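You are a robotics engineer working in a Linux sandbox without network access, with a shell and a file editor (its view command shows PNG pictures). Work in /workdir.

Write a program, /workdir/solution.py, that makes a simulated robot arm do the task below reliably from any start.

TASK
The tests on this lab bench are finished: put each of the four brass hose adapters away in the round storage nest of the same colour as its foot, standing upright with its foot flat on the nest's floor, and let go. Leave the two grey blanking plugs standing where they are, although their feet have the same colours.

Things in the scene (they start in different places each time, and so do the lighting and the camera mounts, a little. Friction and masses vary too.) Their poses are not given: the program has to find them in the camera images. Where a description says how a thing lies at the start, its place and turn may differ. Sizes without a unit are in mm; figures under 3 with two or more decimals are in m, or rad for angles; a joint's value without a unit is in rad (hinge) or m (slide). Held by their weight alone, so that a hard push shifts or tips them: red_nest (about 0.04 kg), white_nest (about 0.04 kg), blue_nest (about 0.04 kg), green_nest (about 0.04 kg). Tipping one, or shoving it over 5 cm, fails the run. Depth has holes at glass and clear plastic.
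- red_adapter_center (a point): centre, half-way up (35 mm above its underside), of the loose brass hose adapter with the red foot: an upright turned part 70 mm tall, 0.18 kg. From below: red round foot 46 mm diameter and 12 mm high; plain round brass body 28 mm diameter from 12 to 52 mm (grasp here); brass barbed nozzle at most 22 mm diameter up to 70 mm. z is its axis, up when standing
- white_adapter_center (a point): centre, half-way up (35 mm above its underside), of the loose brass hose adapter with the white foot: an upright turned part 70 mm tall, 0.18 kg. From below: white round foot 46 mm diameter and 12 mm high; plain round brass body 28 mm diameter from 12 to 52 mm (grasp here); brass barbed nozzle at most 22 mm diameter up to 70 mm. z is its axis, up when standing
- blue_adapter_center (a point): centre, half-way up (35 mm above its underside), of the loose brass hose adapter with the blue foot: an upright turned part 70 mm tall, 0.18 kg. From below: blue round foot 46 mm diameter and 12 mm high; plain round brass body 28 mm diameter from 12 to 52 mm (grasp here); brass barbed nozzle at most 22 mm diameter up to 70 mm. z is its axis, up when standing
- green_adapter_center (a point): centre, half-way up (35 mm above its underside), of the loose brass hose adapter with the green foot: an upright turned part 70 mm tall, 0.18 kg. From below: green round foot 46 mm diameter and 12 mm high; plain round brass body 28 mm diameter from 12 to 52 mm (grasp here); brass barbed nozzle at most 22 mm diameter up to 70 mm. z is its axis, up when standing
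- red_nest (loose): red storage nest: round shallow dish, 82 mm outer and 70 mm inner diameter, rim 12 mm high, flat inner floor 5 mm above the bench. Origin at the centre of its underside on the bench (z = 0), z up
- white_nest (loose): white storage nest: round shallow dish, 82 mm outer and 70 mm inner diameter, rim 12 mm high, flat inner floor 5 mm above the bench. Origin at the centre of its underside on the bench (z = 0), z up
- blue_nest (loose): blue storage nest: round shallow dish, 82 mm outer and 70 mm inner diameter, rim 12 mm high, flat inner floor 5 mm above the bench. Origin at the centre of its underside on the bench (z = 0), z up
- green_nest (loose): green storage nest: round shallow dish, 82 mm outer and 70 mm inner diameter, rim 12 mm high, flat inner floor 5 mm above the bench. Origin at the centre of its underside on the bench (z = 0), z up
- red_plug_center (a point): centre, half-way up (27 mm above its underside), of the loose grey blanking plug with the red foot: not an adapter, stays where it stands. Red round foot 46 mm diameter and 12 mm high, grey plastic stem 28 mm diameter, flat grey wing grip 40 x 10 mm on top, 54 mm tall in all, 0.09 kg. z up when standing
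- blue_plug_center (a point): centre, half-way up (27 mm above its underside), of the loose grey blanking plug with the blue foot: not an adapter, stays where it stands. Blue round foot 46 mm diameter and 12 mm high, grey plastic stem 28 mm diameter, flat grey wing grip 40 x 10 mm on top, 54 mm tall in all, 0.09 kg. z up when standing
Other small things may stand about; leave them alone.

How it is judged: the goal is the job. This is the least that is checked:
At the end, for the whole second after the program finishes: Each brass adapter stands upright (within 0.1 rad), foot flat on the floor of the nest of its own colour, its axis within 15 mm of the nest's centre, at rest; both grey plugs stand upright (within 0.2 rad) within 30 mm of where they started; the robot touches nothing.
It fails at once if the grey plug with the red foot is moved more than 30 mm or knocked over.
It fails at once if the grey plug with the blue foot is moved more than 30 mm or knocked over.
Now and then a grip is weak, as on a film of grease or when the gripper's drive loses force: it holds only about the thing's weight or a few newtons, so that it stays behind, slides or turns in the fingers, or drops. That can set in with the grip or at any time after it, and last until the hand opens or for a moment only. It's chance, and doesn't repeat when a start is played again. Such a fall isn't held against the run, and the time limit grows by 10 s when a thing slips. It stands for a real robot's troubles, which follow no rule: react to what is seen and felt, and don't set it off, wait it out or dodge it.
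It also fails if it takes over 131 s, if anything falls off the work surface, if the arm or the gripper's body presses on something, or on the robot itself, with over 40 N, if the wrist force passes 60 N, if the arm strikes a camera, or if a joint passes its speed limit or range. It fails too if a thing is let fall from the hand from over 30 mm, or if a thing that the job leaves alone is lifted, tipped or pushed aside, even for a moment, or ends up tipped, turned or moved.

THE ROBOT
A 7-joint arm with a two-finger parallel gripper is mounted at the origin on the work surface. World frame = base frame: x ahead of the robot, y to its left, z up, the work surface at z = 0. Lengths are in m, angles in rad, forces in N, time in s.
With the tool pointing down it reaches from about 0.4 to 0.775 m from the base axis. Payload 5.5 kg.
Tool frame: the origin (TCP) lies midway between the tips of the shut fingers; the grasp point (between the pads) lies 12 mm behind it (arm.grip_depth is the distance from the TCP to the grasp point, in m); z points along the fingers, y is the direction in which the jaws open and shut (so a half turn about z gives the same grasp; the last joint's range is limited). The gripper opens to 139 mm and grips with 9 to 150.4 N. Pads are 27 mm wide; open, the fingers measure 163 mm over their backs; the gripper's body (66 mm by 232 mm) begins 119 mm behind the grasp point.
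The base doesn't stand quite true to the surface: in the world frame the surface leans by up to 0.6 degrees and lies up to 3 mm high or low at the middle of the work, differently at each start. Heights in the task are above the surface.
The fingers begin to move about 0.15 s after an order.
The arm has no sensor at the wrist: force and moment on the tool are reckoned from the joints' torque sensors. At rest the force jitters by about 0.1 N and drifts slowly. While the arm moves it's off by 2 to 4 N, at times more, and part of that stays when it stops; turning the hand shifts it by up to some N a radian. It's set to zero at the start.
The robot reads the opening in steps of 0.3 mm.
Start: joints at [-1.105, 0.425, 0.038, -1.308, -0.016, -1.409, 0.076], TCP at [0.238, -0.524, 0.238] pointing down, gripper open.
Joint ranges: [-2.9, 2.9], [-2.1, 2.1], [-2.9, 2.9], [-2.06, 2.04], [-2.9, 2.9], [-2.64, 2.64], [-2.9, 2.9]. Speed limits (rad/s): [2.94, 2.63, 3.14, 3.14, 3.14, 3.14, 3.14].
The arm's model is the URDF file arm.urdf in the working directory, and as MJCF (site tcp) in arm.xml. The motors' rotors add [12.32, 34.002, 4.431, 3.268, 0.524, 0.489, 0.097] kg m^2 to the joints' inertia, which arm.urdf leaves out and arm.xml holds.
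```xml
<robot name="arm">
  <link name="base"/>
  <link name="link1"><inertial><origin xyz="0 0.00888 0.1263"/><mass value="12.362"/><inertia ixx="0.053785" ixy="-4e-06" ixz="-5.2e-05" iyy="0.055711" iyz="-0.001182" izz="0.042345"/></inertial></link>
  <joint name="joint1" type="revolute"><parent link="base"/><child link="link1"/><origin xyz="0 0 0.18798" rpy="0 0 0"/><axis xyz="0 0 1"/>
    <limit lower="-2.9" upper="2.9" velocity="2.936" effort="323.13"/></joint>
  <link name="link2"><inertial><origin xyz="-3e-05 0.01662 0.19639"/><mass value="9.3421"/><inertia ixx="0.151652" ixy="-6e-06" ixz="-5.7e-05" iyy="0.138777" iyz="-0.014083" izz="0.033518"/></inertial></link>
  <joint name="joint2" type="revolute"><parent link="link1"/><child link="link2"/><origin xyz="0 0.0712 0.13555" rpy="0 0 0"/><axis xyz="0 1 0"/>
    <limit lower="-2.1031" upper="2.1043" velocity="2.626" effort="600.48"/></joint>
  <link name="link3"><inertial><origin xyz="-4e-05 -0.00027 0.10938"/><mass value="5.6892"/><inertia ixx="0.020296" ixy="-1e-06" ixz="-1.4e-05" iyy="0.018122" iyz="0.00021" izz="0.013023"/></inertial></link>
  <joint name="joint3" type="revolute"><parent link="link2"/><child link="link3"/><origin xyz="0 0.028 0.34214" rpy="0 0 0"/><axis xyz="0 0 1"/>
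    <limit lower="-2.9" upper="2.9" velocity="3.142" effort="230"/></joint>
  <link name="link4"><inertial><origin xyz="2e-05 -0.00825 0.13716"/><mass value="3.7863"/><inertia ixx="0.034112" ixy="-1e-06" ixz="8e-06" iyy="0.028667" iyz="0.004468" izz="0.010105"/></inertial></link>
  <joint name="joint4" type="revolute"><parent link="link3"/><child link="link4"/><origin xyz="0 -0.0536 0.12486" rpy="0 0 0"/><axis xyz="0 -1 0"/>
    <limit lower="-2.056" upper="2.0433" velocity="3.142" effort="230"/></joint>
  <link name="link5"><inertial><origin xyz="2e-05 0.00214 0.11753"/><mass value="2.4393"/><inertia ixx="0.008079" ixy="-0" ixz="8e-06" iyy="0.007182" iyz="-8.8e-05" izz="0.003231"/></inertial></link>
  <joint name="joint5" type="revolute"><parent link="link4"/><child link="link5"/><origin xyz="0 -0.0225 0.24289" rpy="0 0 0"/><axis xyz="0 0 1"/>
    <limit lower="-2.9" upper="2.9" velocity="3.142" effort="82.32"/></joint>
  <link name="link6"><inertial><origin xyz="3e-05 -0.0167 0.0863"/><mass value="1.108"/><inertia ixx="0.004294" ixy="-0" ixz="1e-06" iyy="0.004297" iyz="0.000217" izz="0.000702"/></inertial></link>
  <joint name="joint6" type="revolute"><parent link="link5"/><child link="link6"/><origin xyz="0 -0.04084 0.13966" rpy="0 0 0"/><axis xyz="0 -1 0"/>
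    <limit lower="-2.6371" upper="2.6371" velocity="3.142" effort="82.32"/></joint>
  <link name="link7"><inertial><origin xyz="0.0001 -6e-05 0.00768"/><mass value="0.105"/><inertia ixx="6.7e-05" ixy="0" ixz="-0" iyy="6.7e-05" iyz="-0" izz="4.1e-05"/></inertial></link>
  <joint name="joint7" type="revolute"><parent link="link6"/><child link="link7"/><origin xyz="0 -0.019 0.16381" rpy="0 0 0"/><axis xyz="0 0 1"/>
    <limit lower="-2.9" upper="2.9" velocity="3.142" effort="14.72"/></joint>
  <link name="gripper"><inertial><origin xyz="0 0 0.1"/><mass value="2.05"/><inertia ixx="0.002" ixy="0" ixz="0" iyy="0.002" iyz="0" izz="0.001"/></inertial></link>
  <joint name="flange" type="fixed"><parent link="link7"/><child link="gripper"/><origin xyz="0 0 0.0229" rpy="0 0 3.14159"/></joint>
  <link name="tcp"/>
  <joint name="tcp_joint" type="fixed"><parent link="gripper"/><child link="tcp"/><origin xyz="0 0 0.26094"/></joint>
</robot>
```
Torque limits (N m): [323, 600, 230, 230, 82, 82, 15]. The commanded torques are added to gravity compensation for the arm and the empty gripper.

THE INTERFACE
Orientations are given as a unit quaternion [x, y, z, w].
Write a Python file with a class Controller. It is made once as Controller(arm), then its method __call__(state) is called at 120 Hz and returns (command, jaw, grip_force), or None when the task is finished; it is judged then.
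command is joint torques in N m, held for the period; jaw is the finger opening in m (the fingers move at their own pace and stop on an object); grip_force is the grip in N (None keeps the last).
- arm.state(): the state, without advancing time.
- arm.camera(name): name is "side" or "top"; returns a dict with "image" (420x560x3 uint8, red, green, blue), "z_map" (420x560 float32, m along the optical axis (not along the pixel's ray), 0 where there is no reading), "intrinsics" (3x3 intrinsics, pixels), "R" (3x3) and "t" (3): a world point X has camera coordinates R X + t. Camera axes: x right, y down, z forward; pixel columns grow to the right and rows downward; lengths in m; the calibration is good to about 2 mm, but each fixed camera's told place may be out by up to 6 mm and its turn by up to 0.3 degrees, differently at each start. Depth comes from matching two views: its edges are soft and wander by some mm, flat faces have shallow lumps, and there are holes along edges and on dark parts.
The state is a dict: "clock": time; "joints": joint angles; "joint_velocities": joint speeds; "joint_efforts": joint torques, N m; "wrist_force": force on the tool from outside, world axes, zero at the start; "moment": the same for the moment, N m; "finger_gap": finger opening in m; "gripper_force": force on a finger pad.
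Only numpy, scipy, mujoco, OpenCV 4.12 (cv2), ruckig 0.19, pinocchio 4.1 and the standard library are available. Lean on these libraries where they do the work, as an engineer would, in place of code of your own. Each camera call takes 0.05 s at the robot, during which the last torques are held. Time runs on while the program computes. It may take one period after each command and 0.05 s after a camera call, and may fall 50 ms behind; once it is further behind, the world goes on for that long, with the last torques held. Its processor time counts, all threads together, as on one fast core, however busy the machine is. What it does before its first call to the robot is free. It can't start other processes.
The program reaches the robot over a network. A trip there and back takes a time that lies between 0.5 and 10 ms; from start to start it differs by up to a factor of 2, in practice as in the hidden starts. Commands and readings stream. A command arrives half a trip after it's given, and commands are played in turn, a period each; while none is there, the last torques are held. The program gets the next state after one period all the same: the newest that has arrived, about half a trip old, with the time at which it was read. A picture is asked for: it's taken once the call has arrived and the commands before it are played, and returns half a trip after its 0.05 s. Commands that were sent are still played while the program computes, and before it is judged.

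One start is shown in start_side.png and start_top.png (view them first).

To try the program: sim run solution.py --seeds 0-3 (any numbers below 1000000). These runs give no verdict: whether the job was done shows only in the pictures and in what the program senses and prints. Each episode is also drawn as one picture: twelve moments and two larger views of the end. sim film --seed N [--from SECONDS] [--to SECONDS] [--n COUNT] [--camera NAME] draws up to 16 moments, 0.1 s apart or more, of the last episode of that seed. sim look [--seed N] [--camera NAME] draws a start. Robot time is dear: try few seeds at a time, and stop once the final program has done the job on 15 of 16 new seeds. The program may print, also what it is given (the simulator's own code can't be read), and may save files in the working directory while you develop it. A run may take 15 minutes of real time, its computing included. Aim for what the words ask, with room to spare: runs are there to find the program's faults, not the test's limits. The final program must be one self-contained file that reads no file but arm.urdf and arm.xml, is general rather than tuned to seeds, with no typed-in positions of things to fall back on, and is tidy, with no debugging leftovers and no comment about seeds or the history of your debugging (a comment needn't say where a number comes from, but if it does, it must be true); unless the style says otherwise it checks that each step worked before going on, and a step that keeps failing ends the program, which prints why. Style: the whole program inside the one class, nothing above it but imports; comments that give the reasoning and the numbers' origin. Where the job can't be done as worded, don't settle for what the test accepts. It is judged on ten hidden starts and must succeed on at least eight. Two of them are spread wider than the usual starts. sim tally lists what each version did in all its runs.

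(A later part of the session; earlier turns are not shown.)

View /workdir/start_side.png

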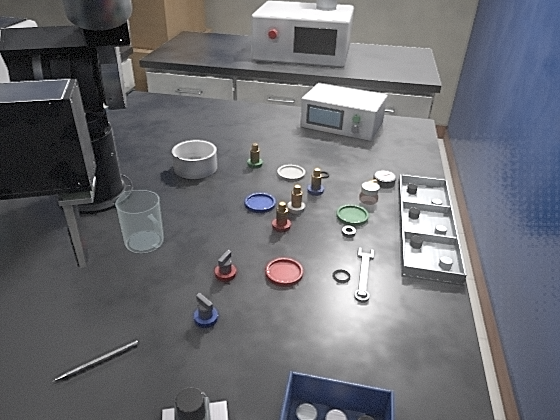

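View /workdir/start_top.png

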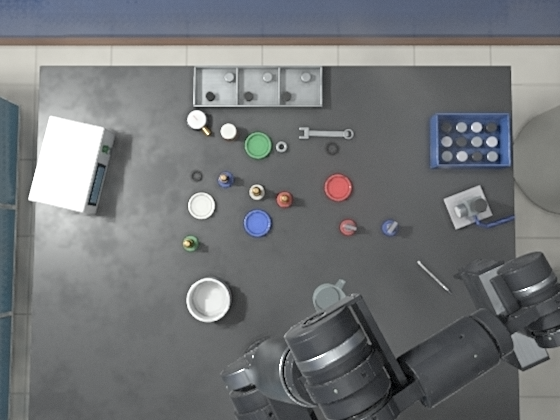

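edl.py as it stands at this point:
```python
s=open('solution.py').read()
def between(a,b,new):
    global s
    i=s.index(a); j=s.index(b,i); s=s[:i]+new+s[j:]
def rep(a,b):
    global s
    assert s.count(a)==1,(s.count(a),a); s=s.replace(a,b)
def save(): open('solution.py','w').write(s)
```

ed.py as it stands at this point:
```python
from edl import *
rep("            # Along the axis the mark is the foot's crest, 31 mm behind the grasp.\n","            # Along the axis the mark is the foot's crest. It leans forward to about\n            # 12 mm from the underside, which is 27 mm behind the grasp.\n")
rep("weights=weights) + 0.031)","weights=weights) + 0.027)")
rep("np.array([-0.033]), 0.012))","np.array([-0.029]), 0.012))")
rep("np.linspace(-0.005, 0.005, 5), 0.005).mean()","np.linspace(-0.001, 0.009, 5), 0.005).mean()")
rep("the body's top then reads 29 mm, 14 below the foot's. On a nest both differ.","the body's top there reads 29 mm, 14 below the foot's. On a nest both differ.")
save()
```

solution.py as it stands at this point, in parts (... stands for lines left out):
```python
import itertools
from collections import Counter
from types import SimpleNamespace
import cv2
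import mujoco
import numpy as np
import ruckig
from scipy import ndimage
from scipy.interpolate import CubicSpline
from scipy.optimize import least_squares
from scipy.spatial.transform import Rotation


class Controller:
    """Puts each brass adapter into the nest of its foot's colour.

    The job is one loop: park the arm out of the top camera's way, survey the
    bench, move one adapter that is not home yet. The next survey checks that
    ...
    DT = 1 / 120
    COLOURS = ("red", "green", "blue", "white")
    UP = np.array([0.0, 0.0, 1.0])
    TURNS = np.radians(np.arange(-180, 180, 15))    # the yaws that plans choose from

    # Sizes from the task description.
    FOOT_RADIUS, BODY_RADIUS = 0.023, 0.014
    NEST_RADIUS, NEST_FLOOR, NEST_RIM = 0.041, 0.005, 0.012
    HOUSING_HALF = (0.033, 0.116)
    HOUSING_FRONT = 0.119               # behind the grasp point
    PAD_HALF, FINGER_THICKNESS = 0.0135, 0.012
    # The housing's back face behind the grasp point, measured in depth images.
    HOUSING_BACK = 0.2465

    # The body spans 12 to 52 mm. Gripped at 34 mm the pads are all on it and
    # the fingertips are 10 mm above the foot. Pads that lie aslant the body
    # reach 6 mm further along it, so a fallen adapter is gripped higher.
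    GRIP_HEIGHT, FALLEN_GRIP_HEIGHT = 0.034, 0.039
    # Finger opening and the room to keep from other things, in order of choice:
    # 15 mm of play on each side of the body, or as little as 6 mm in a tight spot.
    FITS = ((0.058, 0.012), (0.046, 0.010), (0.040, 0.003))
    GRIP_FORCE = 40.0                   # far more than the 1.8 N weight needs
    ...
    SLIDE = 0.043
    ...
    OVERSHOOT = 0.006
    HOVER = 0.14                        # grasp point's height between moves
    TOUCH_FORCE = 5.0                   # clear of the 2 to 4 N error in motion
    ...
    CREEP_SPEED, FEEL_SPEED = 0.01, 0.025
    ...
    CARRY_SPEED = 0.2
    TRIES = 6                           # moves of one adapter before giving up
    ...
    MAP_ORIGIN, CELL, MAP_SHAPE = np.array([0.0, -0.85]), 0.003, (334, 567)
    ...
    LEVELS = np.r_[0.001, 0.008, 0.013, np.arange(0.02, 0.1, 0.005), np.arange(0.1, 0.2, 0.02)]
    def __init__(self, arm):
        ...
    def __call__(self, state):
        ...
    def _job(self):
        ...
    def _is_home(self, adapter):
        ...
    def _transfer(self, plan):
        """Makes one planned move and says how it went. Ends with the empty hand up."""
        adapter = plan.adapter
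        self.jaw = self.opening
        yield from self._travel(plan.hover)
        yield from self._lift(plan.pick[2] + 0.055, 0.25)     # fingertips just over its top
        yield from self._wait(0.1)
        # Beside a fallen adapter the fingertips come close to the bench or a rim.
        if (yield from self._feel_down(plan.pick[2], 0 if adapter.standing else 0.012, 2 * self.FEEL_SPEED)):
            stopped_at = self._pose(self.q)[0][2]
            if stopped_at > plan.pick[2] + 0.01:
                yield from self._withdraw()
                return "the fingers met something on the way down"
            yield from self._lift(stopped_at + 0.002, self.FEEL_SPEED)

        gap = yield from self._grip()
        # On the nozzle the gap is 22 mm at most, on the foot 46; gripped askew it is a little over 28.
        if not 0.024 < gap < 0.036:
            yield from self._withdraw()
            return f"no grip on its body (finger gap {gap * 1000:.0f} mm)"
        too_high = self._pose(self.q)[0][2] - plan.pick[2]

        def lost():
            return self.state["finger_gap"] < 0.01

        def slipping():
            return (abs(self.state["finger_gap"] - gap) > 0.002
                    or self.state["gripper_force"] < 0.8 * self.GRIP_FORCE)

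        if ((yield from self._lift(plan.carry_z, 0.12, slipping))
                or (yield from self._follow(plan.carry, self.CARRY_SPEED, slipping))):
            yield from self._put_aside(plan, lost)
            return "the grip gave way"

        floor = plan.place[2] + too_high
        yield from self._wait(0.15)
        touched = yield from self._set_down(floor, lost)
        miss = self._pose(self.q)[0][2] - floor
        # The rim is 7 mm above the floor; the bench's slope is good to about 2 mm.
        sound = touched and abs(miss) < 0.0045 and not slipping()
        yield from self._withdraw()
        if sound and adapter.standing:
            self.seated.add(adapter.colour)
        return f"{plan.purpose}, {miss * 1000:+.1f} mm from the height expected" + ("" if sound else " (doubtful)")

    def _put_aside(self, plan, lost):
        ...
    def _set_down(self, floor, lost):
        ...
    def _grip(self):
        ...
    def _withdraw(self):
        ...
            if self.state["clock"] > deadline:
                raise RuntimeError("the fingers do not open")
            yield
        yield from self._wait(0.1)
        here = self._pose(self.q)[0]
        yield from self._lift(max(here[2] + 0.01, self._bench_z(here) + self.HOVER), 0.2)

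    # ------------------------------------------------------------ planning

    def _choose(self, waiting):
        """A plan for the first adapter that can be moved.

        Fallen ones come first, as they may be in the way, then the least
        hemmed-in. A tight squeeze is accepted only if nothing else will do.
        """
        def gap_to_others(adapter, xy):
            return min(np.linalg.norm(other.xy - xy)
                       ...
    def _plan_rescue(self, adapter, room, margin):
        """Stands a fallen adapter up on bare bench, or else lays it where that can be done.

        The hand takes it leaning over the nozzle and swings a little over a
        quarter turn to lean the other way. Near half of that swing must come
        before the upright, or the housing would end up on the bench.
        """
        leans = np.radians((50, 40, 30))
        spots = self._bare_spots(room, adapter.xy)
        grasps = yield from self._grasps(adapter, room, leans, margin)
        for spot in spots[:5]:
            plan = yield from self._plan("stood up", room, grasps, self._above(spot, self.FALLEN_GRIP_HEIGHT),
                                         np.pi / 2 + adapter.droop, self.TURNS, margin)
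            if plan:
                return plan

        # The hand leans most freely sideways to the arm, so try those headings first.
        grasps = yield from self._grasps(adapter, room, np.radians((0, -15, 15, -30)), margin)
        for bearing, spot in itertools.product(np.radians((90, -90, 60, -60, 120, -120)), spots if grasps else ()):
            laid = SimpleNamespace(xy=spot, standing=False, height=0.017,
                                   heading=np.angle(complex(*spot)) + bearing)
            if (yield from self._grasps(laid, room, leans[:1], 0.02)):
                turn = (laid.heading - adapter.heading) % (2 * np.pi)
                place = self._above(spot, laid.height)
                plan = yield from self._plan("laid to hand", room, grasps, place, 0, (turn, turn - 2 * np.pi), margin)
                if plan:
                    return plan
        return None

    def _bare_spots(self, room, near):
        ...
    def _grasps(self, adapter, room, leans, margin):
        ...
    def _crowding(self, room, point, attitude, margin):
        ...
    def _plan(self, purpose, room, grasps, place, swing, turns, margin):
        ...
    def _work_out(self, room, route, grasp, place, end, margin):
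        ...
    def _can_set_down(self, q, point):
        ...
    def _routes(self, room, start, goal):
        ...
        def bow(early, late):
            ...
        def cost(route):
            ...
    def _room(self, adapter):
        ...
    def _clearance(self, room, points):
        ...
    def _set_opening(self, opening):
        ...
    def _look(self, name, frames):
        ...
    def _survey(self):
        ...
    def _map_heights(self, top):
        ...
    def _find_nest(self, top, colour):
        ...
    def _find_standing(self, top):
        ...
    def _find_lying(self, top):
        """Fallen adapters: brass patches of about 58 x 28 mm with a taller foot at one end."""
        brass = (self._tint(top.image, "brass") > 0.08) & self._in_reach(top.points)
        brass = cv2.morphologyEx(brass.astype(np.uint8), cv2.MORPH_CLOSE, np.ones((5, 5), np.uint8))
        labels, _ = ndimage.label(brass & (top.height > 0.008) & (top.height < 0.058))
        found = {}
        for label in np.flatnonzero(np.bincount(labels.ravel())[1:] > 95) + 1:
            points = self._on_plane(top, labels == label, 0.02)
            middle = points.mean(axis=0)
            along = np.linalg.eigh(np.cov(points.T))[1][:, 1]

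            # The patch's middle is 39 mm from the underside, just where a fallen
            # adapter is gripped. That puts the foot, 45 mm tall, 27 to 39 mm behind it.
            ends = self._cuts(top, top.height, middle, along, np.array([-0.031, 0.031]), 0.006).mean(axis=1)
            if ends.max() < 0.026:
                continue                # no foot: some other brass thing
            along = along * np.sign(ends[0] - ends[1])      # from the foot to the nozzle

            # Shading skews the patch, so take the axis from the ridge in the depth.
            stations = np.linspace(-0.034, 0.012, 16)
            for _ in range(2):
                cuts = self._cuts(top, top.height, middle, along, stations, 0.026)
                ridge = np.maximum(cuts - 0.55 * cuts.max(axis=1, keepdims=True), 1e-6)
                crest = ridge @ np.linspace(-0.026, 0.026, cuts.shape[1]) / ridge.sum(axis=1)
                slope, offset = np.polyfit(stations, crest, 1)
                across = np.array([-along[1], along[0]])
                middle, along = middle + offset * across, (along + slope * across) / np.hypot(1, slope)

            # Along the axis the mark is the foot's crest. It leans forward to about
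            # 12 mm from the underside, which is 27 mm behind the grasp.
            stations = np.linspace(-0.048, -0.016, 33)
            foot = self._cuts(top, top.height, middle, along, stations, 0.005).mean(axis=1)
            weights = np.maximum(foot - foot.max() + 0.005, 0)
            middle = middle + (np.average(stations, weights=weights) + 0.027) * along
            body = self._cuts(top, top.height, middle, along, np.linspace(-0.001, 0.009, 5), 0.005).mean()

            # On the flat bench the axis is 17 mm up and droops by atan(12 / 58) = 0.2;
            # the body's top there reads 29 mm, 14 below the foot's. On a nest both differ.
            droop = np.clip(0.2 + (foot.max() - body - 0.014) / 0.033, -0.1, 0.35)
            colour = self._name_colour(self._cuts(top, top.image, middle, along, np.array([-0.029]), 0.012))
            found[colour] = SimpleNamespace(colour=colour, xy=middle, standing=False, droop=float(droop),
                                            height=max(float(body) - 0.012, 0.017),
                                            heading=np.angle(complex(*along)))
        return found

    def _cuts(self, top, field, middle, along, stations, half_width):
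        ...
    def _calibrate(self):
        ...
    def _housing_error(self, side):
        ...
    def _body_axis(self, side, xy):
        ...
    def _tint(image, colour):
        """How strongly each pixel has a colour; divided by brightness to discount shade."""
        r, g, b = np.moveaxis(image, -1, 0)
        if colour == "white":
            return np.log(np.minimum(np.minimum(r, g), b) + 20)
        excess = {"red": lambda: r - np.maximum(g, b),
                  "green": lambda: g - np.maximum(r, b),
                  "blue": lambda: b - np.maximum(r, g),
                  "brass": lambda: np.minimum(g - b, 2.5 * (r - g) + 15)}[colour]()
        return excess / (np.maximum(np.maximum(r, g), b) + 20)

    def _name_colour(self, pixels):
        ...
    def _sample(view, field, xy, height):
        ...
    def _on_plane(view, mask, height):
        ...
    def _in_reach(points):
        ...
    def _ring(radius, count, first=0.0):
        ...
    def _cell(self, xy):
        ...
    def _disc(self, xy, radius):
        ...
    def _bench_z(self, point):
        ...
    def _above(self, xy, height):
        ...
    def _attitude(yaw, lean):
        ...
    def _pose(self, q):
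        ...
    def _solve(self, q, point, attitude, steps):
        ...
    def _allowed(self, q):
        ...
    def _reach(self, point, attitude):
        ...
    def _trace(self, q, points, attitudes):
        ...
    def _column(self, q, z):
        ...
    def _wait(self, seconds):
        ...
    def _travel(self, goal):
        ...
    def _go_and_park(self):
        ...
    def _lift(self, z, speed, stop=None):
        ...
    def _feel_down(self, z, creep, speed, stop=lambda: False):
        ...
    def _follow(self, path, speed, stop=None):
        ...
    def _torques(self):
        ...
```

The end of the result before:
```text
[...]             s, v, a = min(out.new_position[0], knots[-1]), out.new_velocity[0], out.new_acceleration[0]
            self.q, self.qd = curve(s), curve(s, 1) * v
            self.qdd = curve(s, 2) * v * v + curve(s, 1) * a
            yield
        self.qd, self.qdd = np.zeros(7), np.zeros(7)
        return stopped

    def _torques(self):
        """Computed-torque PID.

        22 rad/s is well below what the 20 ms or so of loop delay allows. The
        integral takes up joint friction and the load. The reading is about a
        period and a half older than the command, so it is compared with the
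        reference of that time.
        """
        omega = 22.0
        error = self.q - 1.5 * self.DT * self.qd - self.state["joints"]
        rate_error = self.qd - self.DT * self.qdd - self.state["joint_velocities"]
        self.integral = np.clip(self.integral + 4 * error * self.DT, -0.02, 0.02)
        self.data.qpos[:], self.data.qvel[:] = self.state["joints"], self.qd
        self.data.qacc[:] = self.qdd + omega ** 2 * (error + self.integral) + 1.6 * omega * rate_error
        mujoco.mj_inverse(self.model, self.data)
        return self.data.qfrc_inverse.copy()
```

```bash
cd /workdir; cat > ed.py <<'E'
from edl import *
rep("from scipy.spatial.transform import Rotation\n","")
rep('''    # The housing's back face behind the grasp point, measured in depth images.
    HOUSING_BACK = 0.2465
''','''    # Depth images show the housing's back face level with the flange, which the
    # URDF puts 260.9 mm behind the TCP and so 249.4 mm behind the grasp point.
    HOUSING_BACK = 0.2494
''')
rep("12 mm from the underside, which is 27 mm behind","10 mm from the underside, which is 29 mm behind")
rep("weights=weights) + 0.027)","weights=weights) + 0.029)")
rep("np.array([-0.029]), 0.012))","np.array([-0.031]), 0.012))")
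rep("np.linspace(-0.001, 0.009, 5), 0.005).mean()","np.linspace(-0.003, 0.007, 5), 0.005).mean()")
rep('''        # On the nozzle the gap is 22 mm at most, on the foot 46; gripped askew it is a little over 28.
''','''        # The gap is 22 mm at most on the nozzle, 46 on the foot, a little over 28 if askew.
''')
rep('''        def slipping():
''','''        def slipping():
            """The pads have left the body, or press a fifth less than they were told to."""
''')
rep('''"laid to hand"''','''"laid where it can be stood up"''')
rep('''                plan = yield from self._plan("laid where it can be stood up", room, grasps, place, 0, (turn, turn - 2 * np.pi), margin)''',
'''                plan = yield from self._plan("laid where it can be stood up", room, grasps, place, 0,
                                             (turn, turn - 2 * np.pi), margin)''')
rep('''        excess = {"red": lambda: r - np.maximum(g, b),
                  "green": lambda: g - np.maximum(r, b),
                  "blue": lambda: b - np.maximum(r, g),
                  "brass": lambda: np.minimum(g - b, 2.5 * (r - g) + 15)}[colour]()
''','''        if colour == "brass":           # yellow, which red is not, but not greenish
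            excess = np.minimum(g - b, 2.5 * (r - g) + 15)
        else:
            own, *others = {"red": (r, g, b), "green": (g, r, b), "blue": (b, r, g)}[colour]
            excess = own - np.maximum(*others)
''')
rep('''divided by brightness to discount shade."""
''','''divided by brightness to discount shade.

        The 20 grey levels keep noise in dark pixels from looking like colour.
        """
''')
save()
E
python ed.py; sed -n 305,690p solution.py
```

```text
            ways = [(yaw, lean, 1, 0.0, 30 * abs(lean)) for yaw in self.TURNS for lean in leans]
        else:
            ways = []
            # The fingertips' low corner stays `gap` above the bench: over a
            # spanner, or if need be over a nest's rim.
            for (rank, lean), gap, sense in itertools.product(enumerate(leans), (0.006, 0.01, 0.0135), (1, -1)):
                corner = self.arm.grip_depth * np.cos(lean) + self.PAD_HALF * abs(np.sin(lean))
                ways.append((adapter.heading + np.pi * (sense < 0), sense * lean, sense,
                             max(corner + gap - adapter.height, 0), rank + 300 * gap))
        grasps = []
        for count, (yaw, lean, sense, rise, cost) in enumerate(ways):
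            point = self._above(adapter.xy, adapter.height + rise)
            cost += self._crowding(room, point, (yaw, lean), margin)
            q = self._reach(point, self._attitude(yaw, lean)) if np.isfinite(cost) else None
            if q is not None and not self._can_set_down(q, point):
                q = None
            if q is not None:
                grasps.append(SimpleNamespace(cost=cost, q=q, point=point, rise=rise, yaw=yaw, lean=lean,
                                              sense=sense, upright=adapter.standing))
            if count % 6 == 0:
                yield
        return grasps

    def _crowding(self, room, point, attitude, margin):
        """Cost of a hand pose: infinite if too tight, nil with 30 mm of room."""
        free = self._clearance(room, point + self.hand_points @ self._attitude(*attitude).T)
        return np.inf if free < margin else 150 * max(0.03 - free, 0)

    def _plan(self, purpose, room, grasps, place, swing, turns, margin):
        """The cheapest move from a grasp to `place`, pitched by `swing` and yawed by one of `turns`."""
        options, end_costs = [], {}
        for grasp in grasps:
            point = place + self.UP * (0 if swing else grasp.rise)
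            for turn in turns:
                end = (grasp.yaw + turn, grasp.lean - grasp.sense * swing)
                key = (round(end[0] % (2 * np.pi), 4), end[1], point[2])
                if key not in end_costs:
                    end_costs[key] = self._crowding(room, point, end, margin)
                    if np.isfinite(end_costs[key]):
                        q = self._reach(point, self._attitude(*end))
                        if q is None or not self._can_set_down(q, point):
                            end_costs[key] = np.inf
                    if len(end_costs) % 6 == 0:
                        yield
                if np.isfinite(end_costs[key]):
                    # Unturned, an error that both places share cancels out.
                    options.append((grasp.cost + end_costs[key] + abs(turn), grasp, point, end))
        if not options:
            return None
        options.sort(key=lambda option: option[0])
        for route in self._routes(room, grasps[0].point[:2], place[:2]):
            # What stops one option on the way tends to stop all of its lean.
            failures = Counter()
            for _, grasp, point, end in options:
                if failures[grasp.lean] < 6:
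                    yield
                    plan = self._work_out(room, route, grasp, point, end, margin)
                    if plan:
                        plan.purpose = purpose
                        return plan
                    failures[grasp.lean] += 1
        return None

    def _work_out(self, room, route, grasp, place, end, margin):
        """Joint paths for one grasp and final attitude, or None if the arm can't do it."""
        attitudes = [self._attitude(*a) for a in np.linspace((grasp.yaw, grasp.lean), end, len(route))]
        # The load is taken as a disc at its lowest: the foot, or the circle
        # that a fallen adapter's ends can reach.
        load = np.c_[self._ring(self.FOOT_RADIUS if grasp.upright else 0.045, 12),
                     np.full(12, -self.GRIP_HEIGHT - self.SLIDE)]
        swept = np.vstack([np.r_[xy, 0] + np.vstack([self.hand_points @ attitude.T, load])
                           for xy, attitude in zip(route, attitudes)])
        lowest = self._bench_z(route).max() + self.NEST_RIM + 0.003 + self.SLIDE + self.GRIP_HEIGHT
        for z in lowest + np.arange(0, 0.12, 0.01):
            if self._clearance(room, swept + self.UP * z) >= margin:
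                break
        else:
            return None

        rise = self._column(grasp.q, max(z, self._bench_z(grasp.point) + self.HOVER))
        lift = self._column(grasp.q, z)
        if rise is None or lift is None:
            return None
        carry = self._trace(lift[-1], [np.r_[xy, z] for xy in route], attitudes)
        if carry is None or not self._can_set_down(carry[-1], place):
            return None

        # Where the load could be set down if it slips: waypoint -> the hand's z.
        stops = {0: grasp.point[2], len(route) - 1: place[2]}
        for index in range(1, len(route) - 1) if grasp.upright else ():
            point = self._above(route[index], self.GRIP_HEIGHT)
            if (room[0][tuple(self._cell(point[:2]))] > self.FOOT_RADIUS + 0.012
                    and self._clearance(room, point + self.hand_points @ attitudes[index].T) > 0.015
                    and self._can_set_down(carry[index], point)):
                stops[index] = point[2]
        return SimpleNamespace(hover=rise[-1], pick=grasp.point, place=place, route=route,
                               carry=carry, carry_z=z, stops=stops)

    def _can_set_down(self, q, point):
        """Whether the hand, turned as at q, can feel down past a point and rise again."""
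        attitude = self._pose(q)[1]
        ends = point - self.OVERSHOOT * self.UP, self._above(point[:2], self.HOVER)
        return all(self._allowed(self._solve(q, end, attitude, 8)) for end in ends)

    def _routes(self, room, start, goal):
        """The bow that passes over least, in case the load drops; failing that, the direct way."""
        u = np.linspace(0, 1, 30)[:, None]
        a, b = complex(*start), complex(*goal)
        arc = a * (b / a) ** u          # a spiral round the base stays within reach
        sideways = 1j * (b - a) / max(abs(b - a), 0.1)

        def bow(early, late):
            line = arc + sideways * 3 * u * (1 - u) * (early * (1 - u) + late * u)
            return np.c_[line.real, line.imag]

        def cost(route):
            cells = tuple(self._cell(route).T)
            near_flat = np.clip(1 - room[0][cells] / 0.04, 0, 1)
            near_tall = np.clip(1 - room[4][cells] / 0.07, 0, 1)
            off_reach = np.clip(abs(np.hypot(*route.T) - 0.59) - 0.15, 0, None)
            weight = 1 + 3 * near_flat + 20 * near_tall ** 2 + 1000 * off_reach
            return np.linalg.norm(np.gradient(route, axis=0), axis=1) @ weight

        bulges = np.linspace(-0.2, 0.2, 11)
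        return min((bow(*pair) for pair in itertools.product(bulges, bulges)), key=cost), bow(0, 0)

    def _room(self, adapter):
        """For each of LEVELS, the distance to the nearest other thing that tall."""
        heights = self.heights.copy()
        along = np.zeros(2) if adapter.standing else self._ring(1, 1, adapter.heading)[0]
        # Rub the adapter out, with the 8 mm or so by which depth smears it.
        for offset, radius in ((-0.03, 0.032), (0.0, 0.031), (0.022, 0.022)):
            heights[self._disc(adapter.xy + offset * along, radius)] = 0
        for nest in self.nests.values():
            disc = self._disc(nest, self.NEST_RADIUS)
            heights[disc] = np.where(heights[disc] > 0.02, heights[disc], self.NEST_RIM)
        room = []
        for level in self.LEVELS:
            free = (heights < level).astype(np.uint8)
            room.append(cv2.distanceTransform(free, cv2.DIST_L2, 5) * self.CELL)
            if len(room) % 4 == 0:
                yield
        return np.array(room)

    def _clearance(self, room, points):
        """Least sideways distance from the points to anything that reaches up to them."""
        height = points[:, 2] - self._bench_z(points)
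        # Depth rounds off the tops of tall things, so allow for a tenth more.
        height -= 0.1 * np.maximum(height - 0.015, 0)
        level = np.maximum(np.searchsorted(self.LEVELS, height, side="right") - 1, 1)
        return room[(level, *self._cell(points[:, :2]).T)].min()

    def _set_opening(self, opening):
        """Fixes how far the fingers open, and so the hand's outline about the grasp point."""
        self.opening = opening
        back = opening / 2 + self.FINGER_THICKNESS
        fingers = itertools.product(np.linspace(-self.PAD_HALF, self.PAD_HALF, 3),
                                    (-back, -opening / 2, opening / 2, back),
                                    np.linspace(self.arm.grip_depth, -self.HOUSING_FRONT, 10))
        x, y = self.HOUSING_HALF
        housing = itertools.product((-x, x), np.linspace(-y, y, 13),
                                    -np.linspace(self.HOUSING_FRONT, self.HOUSING_BACK, 6))
        # Joint 6 is 0.436 m behind the grasp point; the radii are generous guesses.
        wrist = [(*xy, -depth) for radius, depth in ((0.04, 0.29), (0.06, 0.35), (0.09, 0.436))
                 for xy in self._ring(radius, 12)]
        self.hand_points = np.array([*fingers, *housing, *wrist])

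    # ---------------------------------------------------------- perception

    def _look(self, name, frames):
        """Mean of several frames (one has about 4 mm of depth noise) as world points."""
        image = depth = count = 0
        for _ in range(frames):
            shot = self.arm.camera(name)
            image = image + shot["image"].astype(np.float32) / frames
            depth = depth + shot["z_map"]
            count = count + (shot["z_map"] > 0).astype(np.float32)
            yield
        valid = count > frames / 2
        rows, columns = np.indices(valid.shape)
        view = SimpleNamespace(image=image, valid=valid, eye=-shot["R"].T @ shot["t"],
                               matrix=shot["intrinsics"] @ shot["R"])
        view.rays = np.dstack([columns, rows, np.ones_like(rows)]) @ np.linalg.inv(view.matrix).T
        if name == "top":
            view.eye[:2] += self.shift
        view.points = view.eye + view.rays * (depth / np.maximum(count, 1))[..., None]
        yield

        # The bench as this camera sees it, from within the arm's working ring.
        sample = view.points[::3, ::3][valid[::3, ::3]]
        sample = sample[self._in_reach(sample) & (abs(sample[:, 2]) < 0.03)]
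        basis = np.c_[sample[:, :2], np.ones(len(sample))]
        view.plane = np.array([0, 0, np.median(sample[:, 2])])
        for band in (0.012, 0.006, 0.004):
            near = abs(sample[:, 2] - basis @ view.plane) < band
            view.plane = np.linalg.lstsq(basis[near], sample[near, 2], rcond=None)[0]
        view.height = valid * (view.points @ np.r_[-view.plane[:2], 1] - view.plane[2])
        yield
        return view

    def _survey(self):
        """Finds nests, adapters and obstacles; looks again if one is missing or rolling."""
        previous = {}
        for attempt in range(10):
            if attempt == 3:            # the arm itself may be hiding something
                self.park[0] = max(self.park[0] - 0.4, -1.6)
                yield from self._go_and_park()
            yield from self._wait(0.15)
            top = self.top = yield from self._look("top", 5)
            for colour in self.COLOURS:
                nest = self._find_nest(top, colour)
                if nest is not None:    # a nest hidden by a fallen adapter keeps its place
                    self.nests[colour] = nest
                yield
            self.adapters = self._find_standing(top)
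            yield
            if len(self.adapters) < len(self.COLOURS):
                self.adapters = {**self._find_lying(top), **self.adapters}
            faults = [f"no {c} nest in sight" for c in self.COLOURS if c not in self.nests]
            faults += [f"no {c} adapter in sight" for c in self.COLOURS if c not in self.adapters]
            faults += [f"the {c} adapter is still rolling" for c, a in self.adapters.items()
                       if not a.standing and np.linalg.norm(a.xy - previous.get(c, np.inf)) > 0.003]
            if not faults:
                self._map_heights(top)
                return
            previous = {c: a.xy for c, a in self.adapters.items()}
        raise RuntimeError("; ".join(faults))

    def _map_heights(self, top):
        """The tallest thing in each map cell."""
        smooth = cv2.medianBlur(top.height.astype(np.float32), 3)
        # Above 0.2 m there is only the parked arm.
        solid = top.valid & (smooth > self.LEVELS[1]) & (top.height < 0.2)
        # Flat things (and shadows) differ by over a fifth from the bench around them.
        grey = top.image.mean(axis=2)
        contrast = abs(np.log((grey + 10) / (cv2.medianBlur(grey.astype(np.uint8), 41) + 10.0)))
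        self.heights = self.LEVELS[0] * (self._sample(top, contrast, self.cells, 0.0) > 0.2)
        np.maximum.at(self.heights, tuple(self._cell(top.points[solid][:, :2]).T), smooth[solid])
        # A wide hole in the depth is glass. Its height is unknown and its rim
        # hardly shows, so it is taken as 0.13 m tall and 5 pixels (15 mm) wider.
        glass = cv2.erode((~top.valid).astype(np.uint8), np.ones((7, 7), np.uint8))
        glass = cv2.dilate(glass, cv2.getStructuringElement(cv2.MORPH_ELLIPSE, (17, 17)))
        self.heights[tuple(self._cell(self._on_plane(top, glass > 0, 0.0)).T)] = 0.13

    def _find_nest(self, top, colour):
        """Centre of the low 82 mm disc of this colour, or None."""
        tint = self._tint(top.image, colour)
        flat = self._sample(top, tint, self.cells, self.NEST_RIM / 2)
        radius = self.CELL * np.hypot(*np.mgrid[-18:19, -18:19])
        inside = abs(radius - (self.NEST_RADIUS - 0.007)) < 0.005
        outside = abs(radius - (self.NEST_RADIUS + 0.007)) < 0.005
        match = cv2.filter2D(flat, -1, inside / inside.sum() - outside / outside.sum())
        match *= self._disc(self.nests[colour], 0.06) if colour in self.nests else self._in_reach(self.cells)

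        step = 0.0005
        radii = self.NEST_RADIUS + step * np.arange(-20, 21)
        spokes = self._ring(1, 48)
        for _ in range(6):
            centre = self.cells[np.unravel_index(match.argmax(), match.shape)]
            match[self._disc(centre, 0.025)] = 0
            for _ in range(2):
                # The outer edge is where the tint along a spoke is half-way down.
                profile = self._sample(top, tint, centre + spokes[:, None] * radii[:, None], self.NEST_RIM / 2)
                inner, outer = profile[:, :12].max(axis=1), profile[:, -4:].mean(axis=1)
                reach = radii[-1] - step * (profile[:, ::-1] > (inner + outer)[:, None] / 2).argmax(axis=1)
                edge = centre + spokes * reach[:, None]
                fit = least_squares(lambda c: np.hypot(*(edge - c[:2]).T) - c[2],
                                    np.r_[centre, self.NEST_RADIUS], loss="cauchy", f_scale=0.0015)
                centre = fit.x[:2]
            is_round = np.mean((abs(fit.fun) < 0.003) & (inner - outer > 0.06)) > 0.7
            rim = self._sample(top, top.height, centre + 0.035 * spokes[None], self.NEST_RIM)
            if is_round and abs(fit.x[2] - self.NEST_RADIUS) < 0.004 and np.median(rim) < 0.02:
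                return centre
        return None

    def _find_standing(self, top):
        """Slim brass-topped peaks of about 70 mm. The plugs are 54 mm tall and grey."""
        smooth = cv2.medianBlur(top.height.astype(np.float32), 3)
        labels, _ = ndimage.label((smooth > 0.035) & top.valid & self._in_reach(top.points))
        brass = self._tint(top.image, "brass")
        found = {}
        for label, box in enumerate(ndimage.find_objects(labels), 1):
            blob = labels[box] == label
            if not 20 < blob.sum() < 400:
                continue
            height, points = smooth[box][blob], top.points[box][blob][:, :2]
            tip = np.argsort(height)[-9:]
            # Measured: the blurred tip reads 63 to 75 mm, with a tint over 0.08; grey things stay under 0.03.
            if not 0.058 < height[tip].mean() < 0.095 or brass[box][blob][tip].mean() < 0.045:
                continue
            own = np.linalg.norm(points - points[tip].mean(axis=0), axis=1) < 0.022
            xy = np.average(points[own], axis=0, weights=np.minimum(height[own], 0.055) - 0.035)
            # Only the near wall shows, which pulls that mean towards the camera
            # by 0.5 % of the way (measured on adapters centred by the jaws).
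            xy += 0.005 * (xy - top.eye[:2])
            # The foot shows best on the side that faces the camera.
            towards = np.angle(complex(*(top.eye[:2] - xy)))
            arc = np.array([self._ring(0.019, 1, towards + a) for a in np.linspace(-1.5, 1.5, 15)])
            colour = self._name_colour(self._sample(top, top.image, xy + arc, 0.012))
            in_nest = any(np.linalg.norm(xy - nest) < self.NEST_RADIUS for nest in self.nests.values())
            found[colour] = SimpleNamespace(colour=colour, xy=xy, standing=True,
                                            height=self.GRIP_HEIGHT + self.NEST_FLOOR * in_nest)
        return found

    def _find_lying(self, top):
        """Fallen adapters: brass patches of about 58 x 28 mm with a taller foot at one end."""
        brass = (self._tint(top.image, "brass") > 0.08) & self._in_reach(top.points)
        brass = cv2.morphologyEx(brass.astype(np.uint8), cv2.MORPH_CLOSE, np.ones((5, 5), np.uint8))
        labels, _ = ndimage.label(brass & (top.height > 0.008) & (top.height < 0.058))
        found = {}
        for label in np.flatnonzero(np.bincount(labels.ravel())[1:] > 95) + 1:
            points = self._on_plane(top, labels == label, 0.02)
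            middle = points.mean(axis=0)
            along = np.linalg.eigh(np.cov(points.T))[1][:, 1]

            # The patch's middle is 39 mm from the underside, just where a fallen
            # adapter is gripped. That puts the foot, 45 mm tall, 27 to 39 mm behind it.
            ends = self._cuts(top, top.height, middle, along, np.array([-0.031, 0.031]), 0.006).mean(axis=1)
            if ends.max() < 0.026:
                continue                # no foot: some other brass thing
            along = along * np.sign(ends[0] - ends[1])      # from the foot to the nozzle

            # Shading skews the patch, so take the axis from the ridge in the depth.
            stations = np.linspace(-0.034, 0.012, 16)
            for _ in range(2):
                cuts = self._cuts(top, top.height, middle, along, stations, 0.026)
                ridge = np.maximum(cuts - 0.55 * cuts.max(axis=1, keepdims=True), 1e-6)
                crest = ridge @ np.linspace(-0.026, 0.026, cuts.shape[1]) / ridge.sum(axis=1)
                slope, offset = np.polyfit(stations, crest, 1)
                across = np.array([-along[1], along[0]])
                middle, along = middle + offset * across, (along + slope * across) / np.hypot(1, slope)

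            # Along the axis the mark is the foot's crest. It leans forward to about
            # 10 mm from the underside, which is 29 mm behind the grasp.
            stations = np.linspace(-0.048, -0.016, 33)
            foot = self._cuts(top, top.height, middle, along, stations, 0.005).mean(axis=1)
            weights = np.maximum(foot - foot.max() + 0.005, 0)
            middle = middle + (np.average(stations, weights=weights) + 0.029) * along
            body = self._cuts(top, top.height, middle, along, np.linspace(-0.003, 0.007, 5), 0.005).mean()

            # On the flat bench the axis is 17 mm up and droops by atan(12 / 58) = 0.2;
            # the body's top there reads 29 mm, 14 below the foot's. On a nest both differ.
            droop = np.clip(0.2 + (foot.max() - body - 0.014) / 0.033, -0.1, 0.35)
            colour = self._name_colour(self._cuts(top, top.image, middle, along, np.array([-0.031]), 0.012))
            found[colour] = SimpleNamespace(colour=colour, xy=middle, standing=False, droop=float(droop),
                                            height=max(float(body) - 0.012, 0.017),
                                            heading=np.angle(complex(*along)))
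        return found

    def _cuts(self, top, field, middle, along, stations, half_width):
        """An image's values across a fallen adapter, one row for each station along it."""
        across = np.linspace(-half_width, half_width, 21)[:, None] * (-along[1], along[0])
        return self._sample(top, field, middle + stations[:, None, None] * along + across, 0.03)

    def _calibrate(self):
        """Ties both cameras to the robot; as told they can be 15 mm out at the bench.

        The side camera sees three faces of the gripper's housing, whose place
        the joints give. The top camera can't see past the wrist, so it is tied
        to the side camera through the adapters, which both see.
        """
        side = yield from self._look("side", 4)
        middle = np.mean([a.xy for a in self.adapters.values()], axis=0)
        middle *= 0.58 / np.linalg.norm(middle)
        facing = np.angle(complex(*(side.eye[:2] - middle)))
        # At 45 degrees to the line of sight both a broad face and an end face show.
        poses = [self._reach(np.r_[middle, self.HOVER], self._attitude(facing + np.pi / 4 + k * np.pi / 2, 0))
                 for k in range(4)]
        poses = sorted((q for q in poses if q is not None), key=lambda q: abs(q[6] - self.q[6]))
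        for q in poses:
            yield from self._travel(q)
            yield from self._wait(0.25)
            error = self._housing_error((yield from self._look("side", 4)))
            if error is not None:
                break
        else:
            raise RuntimeError("the side camera does not show the gripper where it should be")

        offsets = [self._body_axis(side, a.xy) for a in self.adapters.values() if a.standing]
        offsets = [offset for offset in offsets if offset is not None]
        if not offsets:
            raise RuntimeError("the side camera shows none of the adapters")
        self.shift = np.median(offsets, axis=0) - error[:2]
        # Each camera's tilt is out by as much, so the slope is their mean.
        slope = (side.plane[:2] + self.top.plane[:2]) / 2
        self.bench = np.r_[slope, side.plane @ np.r_[middle, 1] - error[2] - slope @ middle]
```

```bash
cd /workdir; cat > ed.py <<'E'
from edl import *
rep('''    # ------------------------------------------------------------ planning
''','''    # ------------------------------------------------------------ planning
    # The costs below only rank choices that are already safe. Their weights are
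    # judgement: room comes first, then an upright hand, then little turning.
''')
rep('''            if q is not None and not self._can_set_down(q, point):
                q = None
            if q is not None:
''','''            if q is not None and self._can_set_down(q, point):
''')
save()
E
python ed.py; cat > cmp.py <<'E'
import sys,glob,os,cv2,numpy as np,subprocess
rows=[]
for s in sys.argv[1:]:
    subprocess.run(['sim','look','--seed',s,'--camera','top'],capture_output=True)
    f=max(glob.glob(f'pics/film_*_{s}.png'),key=os.path.getmtime); F=cv2.imread(f)
    A=cv2.imread(f'pics/look_{s}.png'); B=cv2.resize(F[675:,:600],(560,420),interpolation=cv2.INTER_AREA); S=cv2.resize(F[675:,600:],(560,420))
    D=np.clip(abs(cv2.GaussianBlur(A,(0,0),1).astype(int)-cv2.GaussianBlur(B,(0,0),1))*3,0,255).astype('u1')
    r=np.hstack([B[90:330,100:460],D[90:330,100:460],S[120:360,110:470]]); r=cv2.resize(r,None,fx=1.6,fy=1.6,interpolation=cv2.INTER_CUBIC); cv2.putText(r,s,(5,25),0,.8,(0,255,255),2); rows.append(r)
cv2.imwrite('m.png',np.vstack(rows))
E
sim run solution.py --seeds 100-103; python cmp.py 100 101 102 103
```

View /workdir/m.png

```text
seed 100: ran (62.23 s, 1.05 s of it while the program computed)
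  peaks (forces smoothed over 0.04 s; joint_speed as a share of its limit): {'wrist_N': 20.15, 'joint_speed': 0.49}
  printed:
    14.8 s, blue adapter: put in its nest, +0.1 mm from the height expected
    29.1 s, red adapter: put in its nest, +0.9 mm from the height expected
    44.6 s, green adapter: put in its nest, +4.5 mm from the height expected
    58.2 s, white adapter: put in its nest, +0.1 mm from the height expected
    All four adapters stand in their nests (60.9 s).
seed 101: ran (82.42 s, 1.1 s of it while the program computed)
  peaks (forces smoothed over 0.04 s; joint_speed as a share of its limit): {'wrist_N': 17.66, 'joint_speed': 0.44}
  printed:
    15.1 s, green adapter: put in its nest, +0.3 mm from the height expected
    30.3 s, white adapter: put in its nest, -1.3 mm from the height expected
    39.4 s, blue adapter: the grip gave way
    54.4 s, blue adapter: put in its nest, +1.2 mm from the height expected
    64.6 s, red adapter: the grip gave way
    79.1 s, red adapter: put in its nest, -0.9 mm from the height expected
    All four adapters stand in their nests (81.1 s).
seed 102: ran (67.75 s, 1.02 s of it while the program computed)
  peaks (forces smoothed over 0.04 s; joint_speed as a share of its limit): {'wrist_N': 17.73, 'joint_speed': 0.46}
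  printed:
    10.0 s, blue adapter: the grip gave way
    22.9 s, blue adapter: put in its nest, +0.2 mm from the height expected
    36.4 s, white adapter: put in its nest, -0.4 mm from the height expected
    49.6 s, green adapter: put in its nest, -0.3 mm from the height expected
    63.8 s, red adapter: put in its nest, -0.2 mm from the height expected
    All four adapters stand in their nests (66.4 s).
seed 103: ran (62.93 s, 1.22 s of it while the program computed)
  peaks (forces smoothed over 0.04 s; joint_speed as a share of its limit): {'wrist_N': 18.41, 'joint_speed': 0.45}
  printed:
    16.0 s, green adapter: put in its nest, -1.7 mm from the height expected
    32.2 s, red adapter: put in its nest, +1.7 mm from the height expected
    45.9 s, white adapter: put in its nest, -1.0 mm from the height expected
    59.9 s, blue adapter: put in its nest, +0.3 mm from the height expected
    All four adapters stand in their nests (61.6 s).
seed 100 drawn, picture: /workdir/pics/film_22_100.png
seed 101 drawn, picture: /workdir/pics/film_22_101.png
seed 102 drawn, picture: /workdir/pics/film_22_102.png
seed 103 drawn, picture: /workdir/pics/film_22_103.png
4 run
[ WARN:0@1.332] global loadsave.cpp:275 findDecoder imread_('pics/look_100.png'): can't open/read file: check file path/integrity
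Traceback (most recent call last):
  File "/workdir/cmp.py", line 7, in <module>
    D=np.clip(abs(cv2.GaussianBlur(A,(0,0),1).astype(int)-cv2.GaussianBlur(B,(0,0),1))*3,0,255).astype('u1')
                  ~~~~~~~~~~~~~~~~^^^^^^^^^^^
cv2.error: OpenCV(4.12.0) /io/opencv/modules/imgproc/src/smooth.dispatch.cpp:618: error: (-215:Assertion failed) !_src.empty() in function 'GaussianBlur'
```

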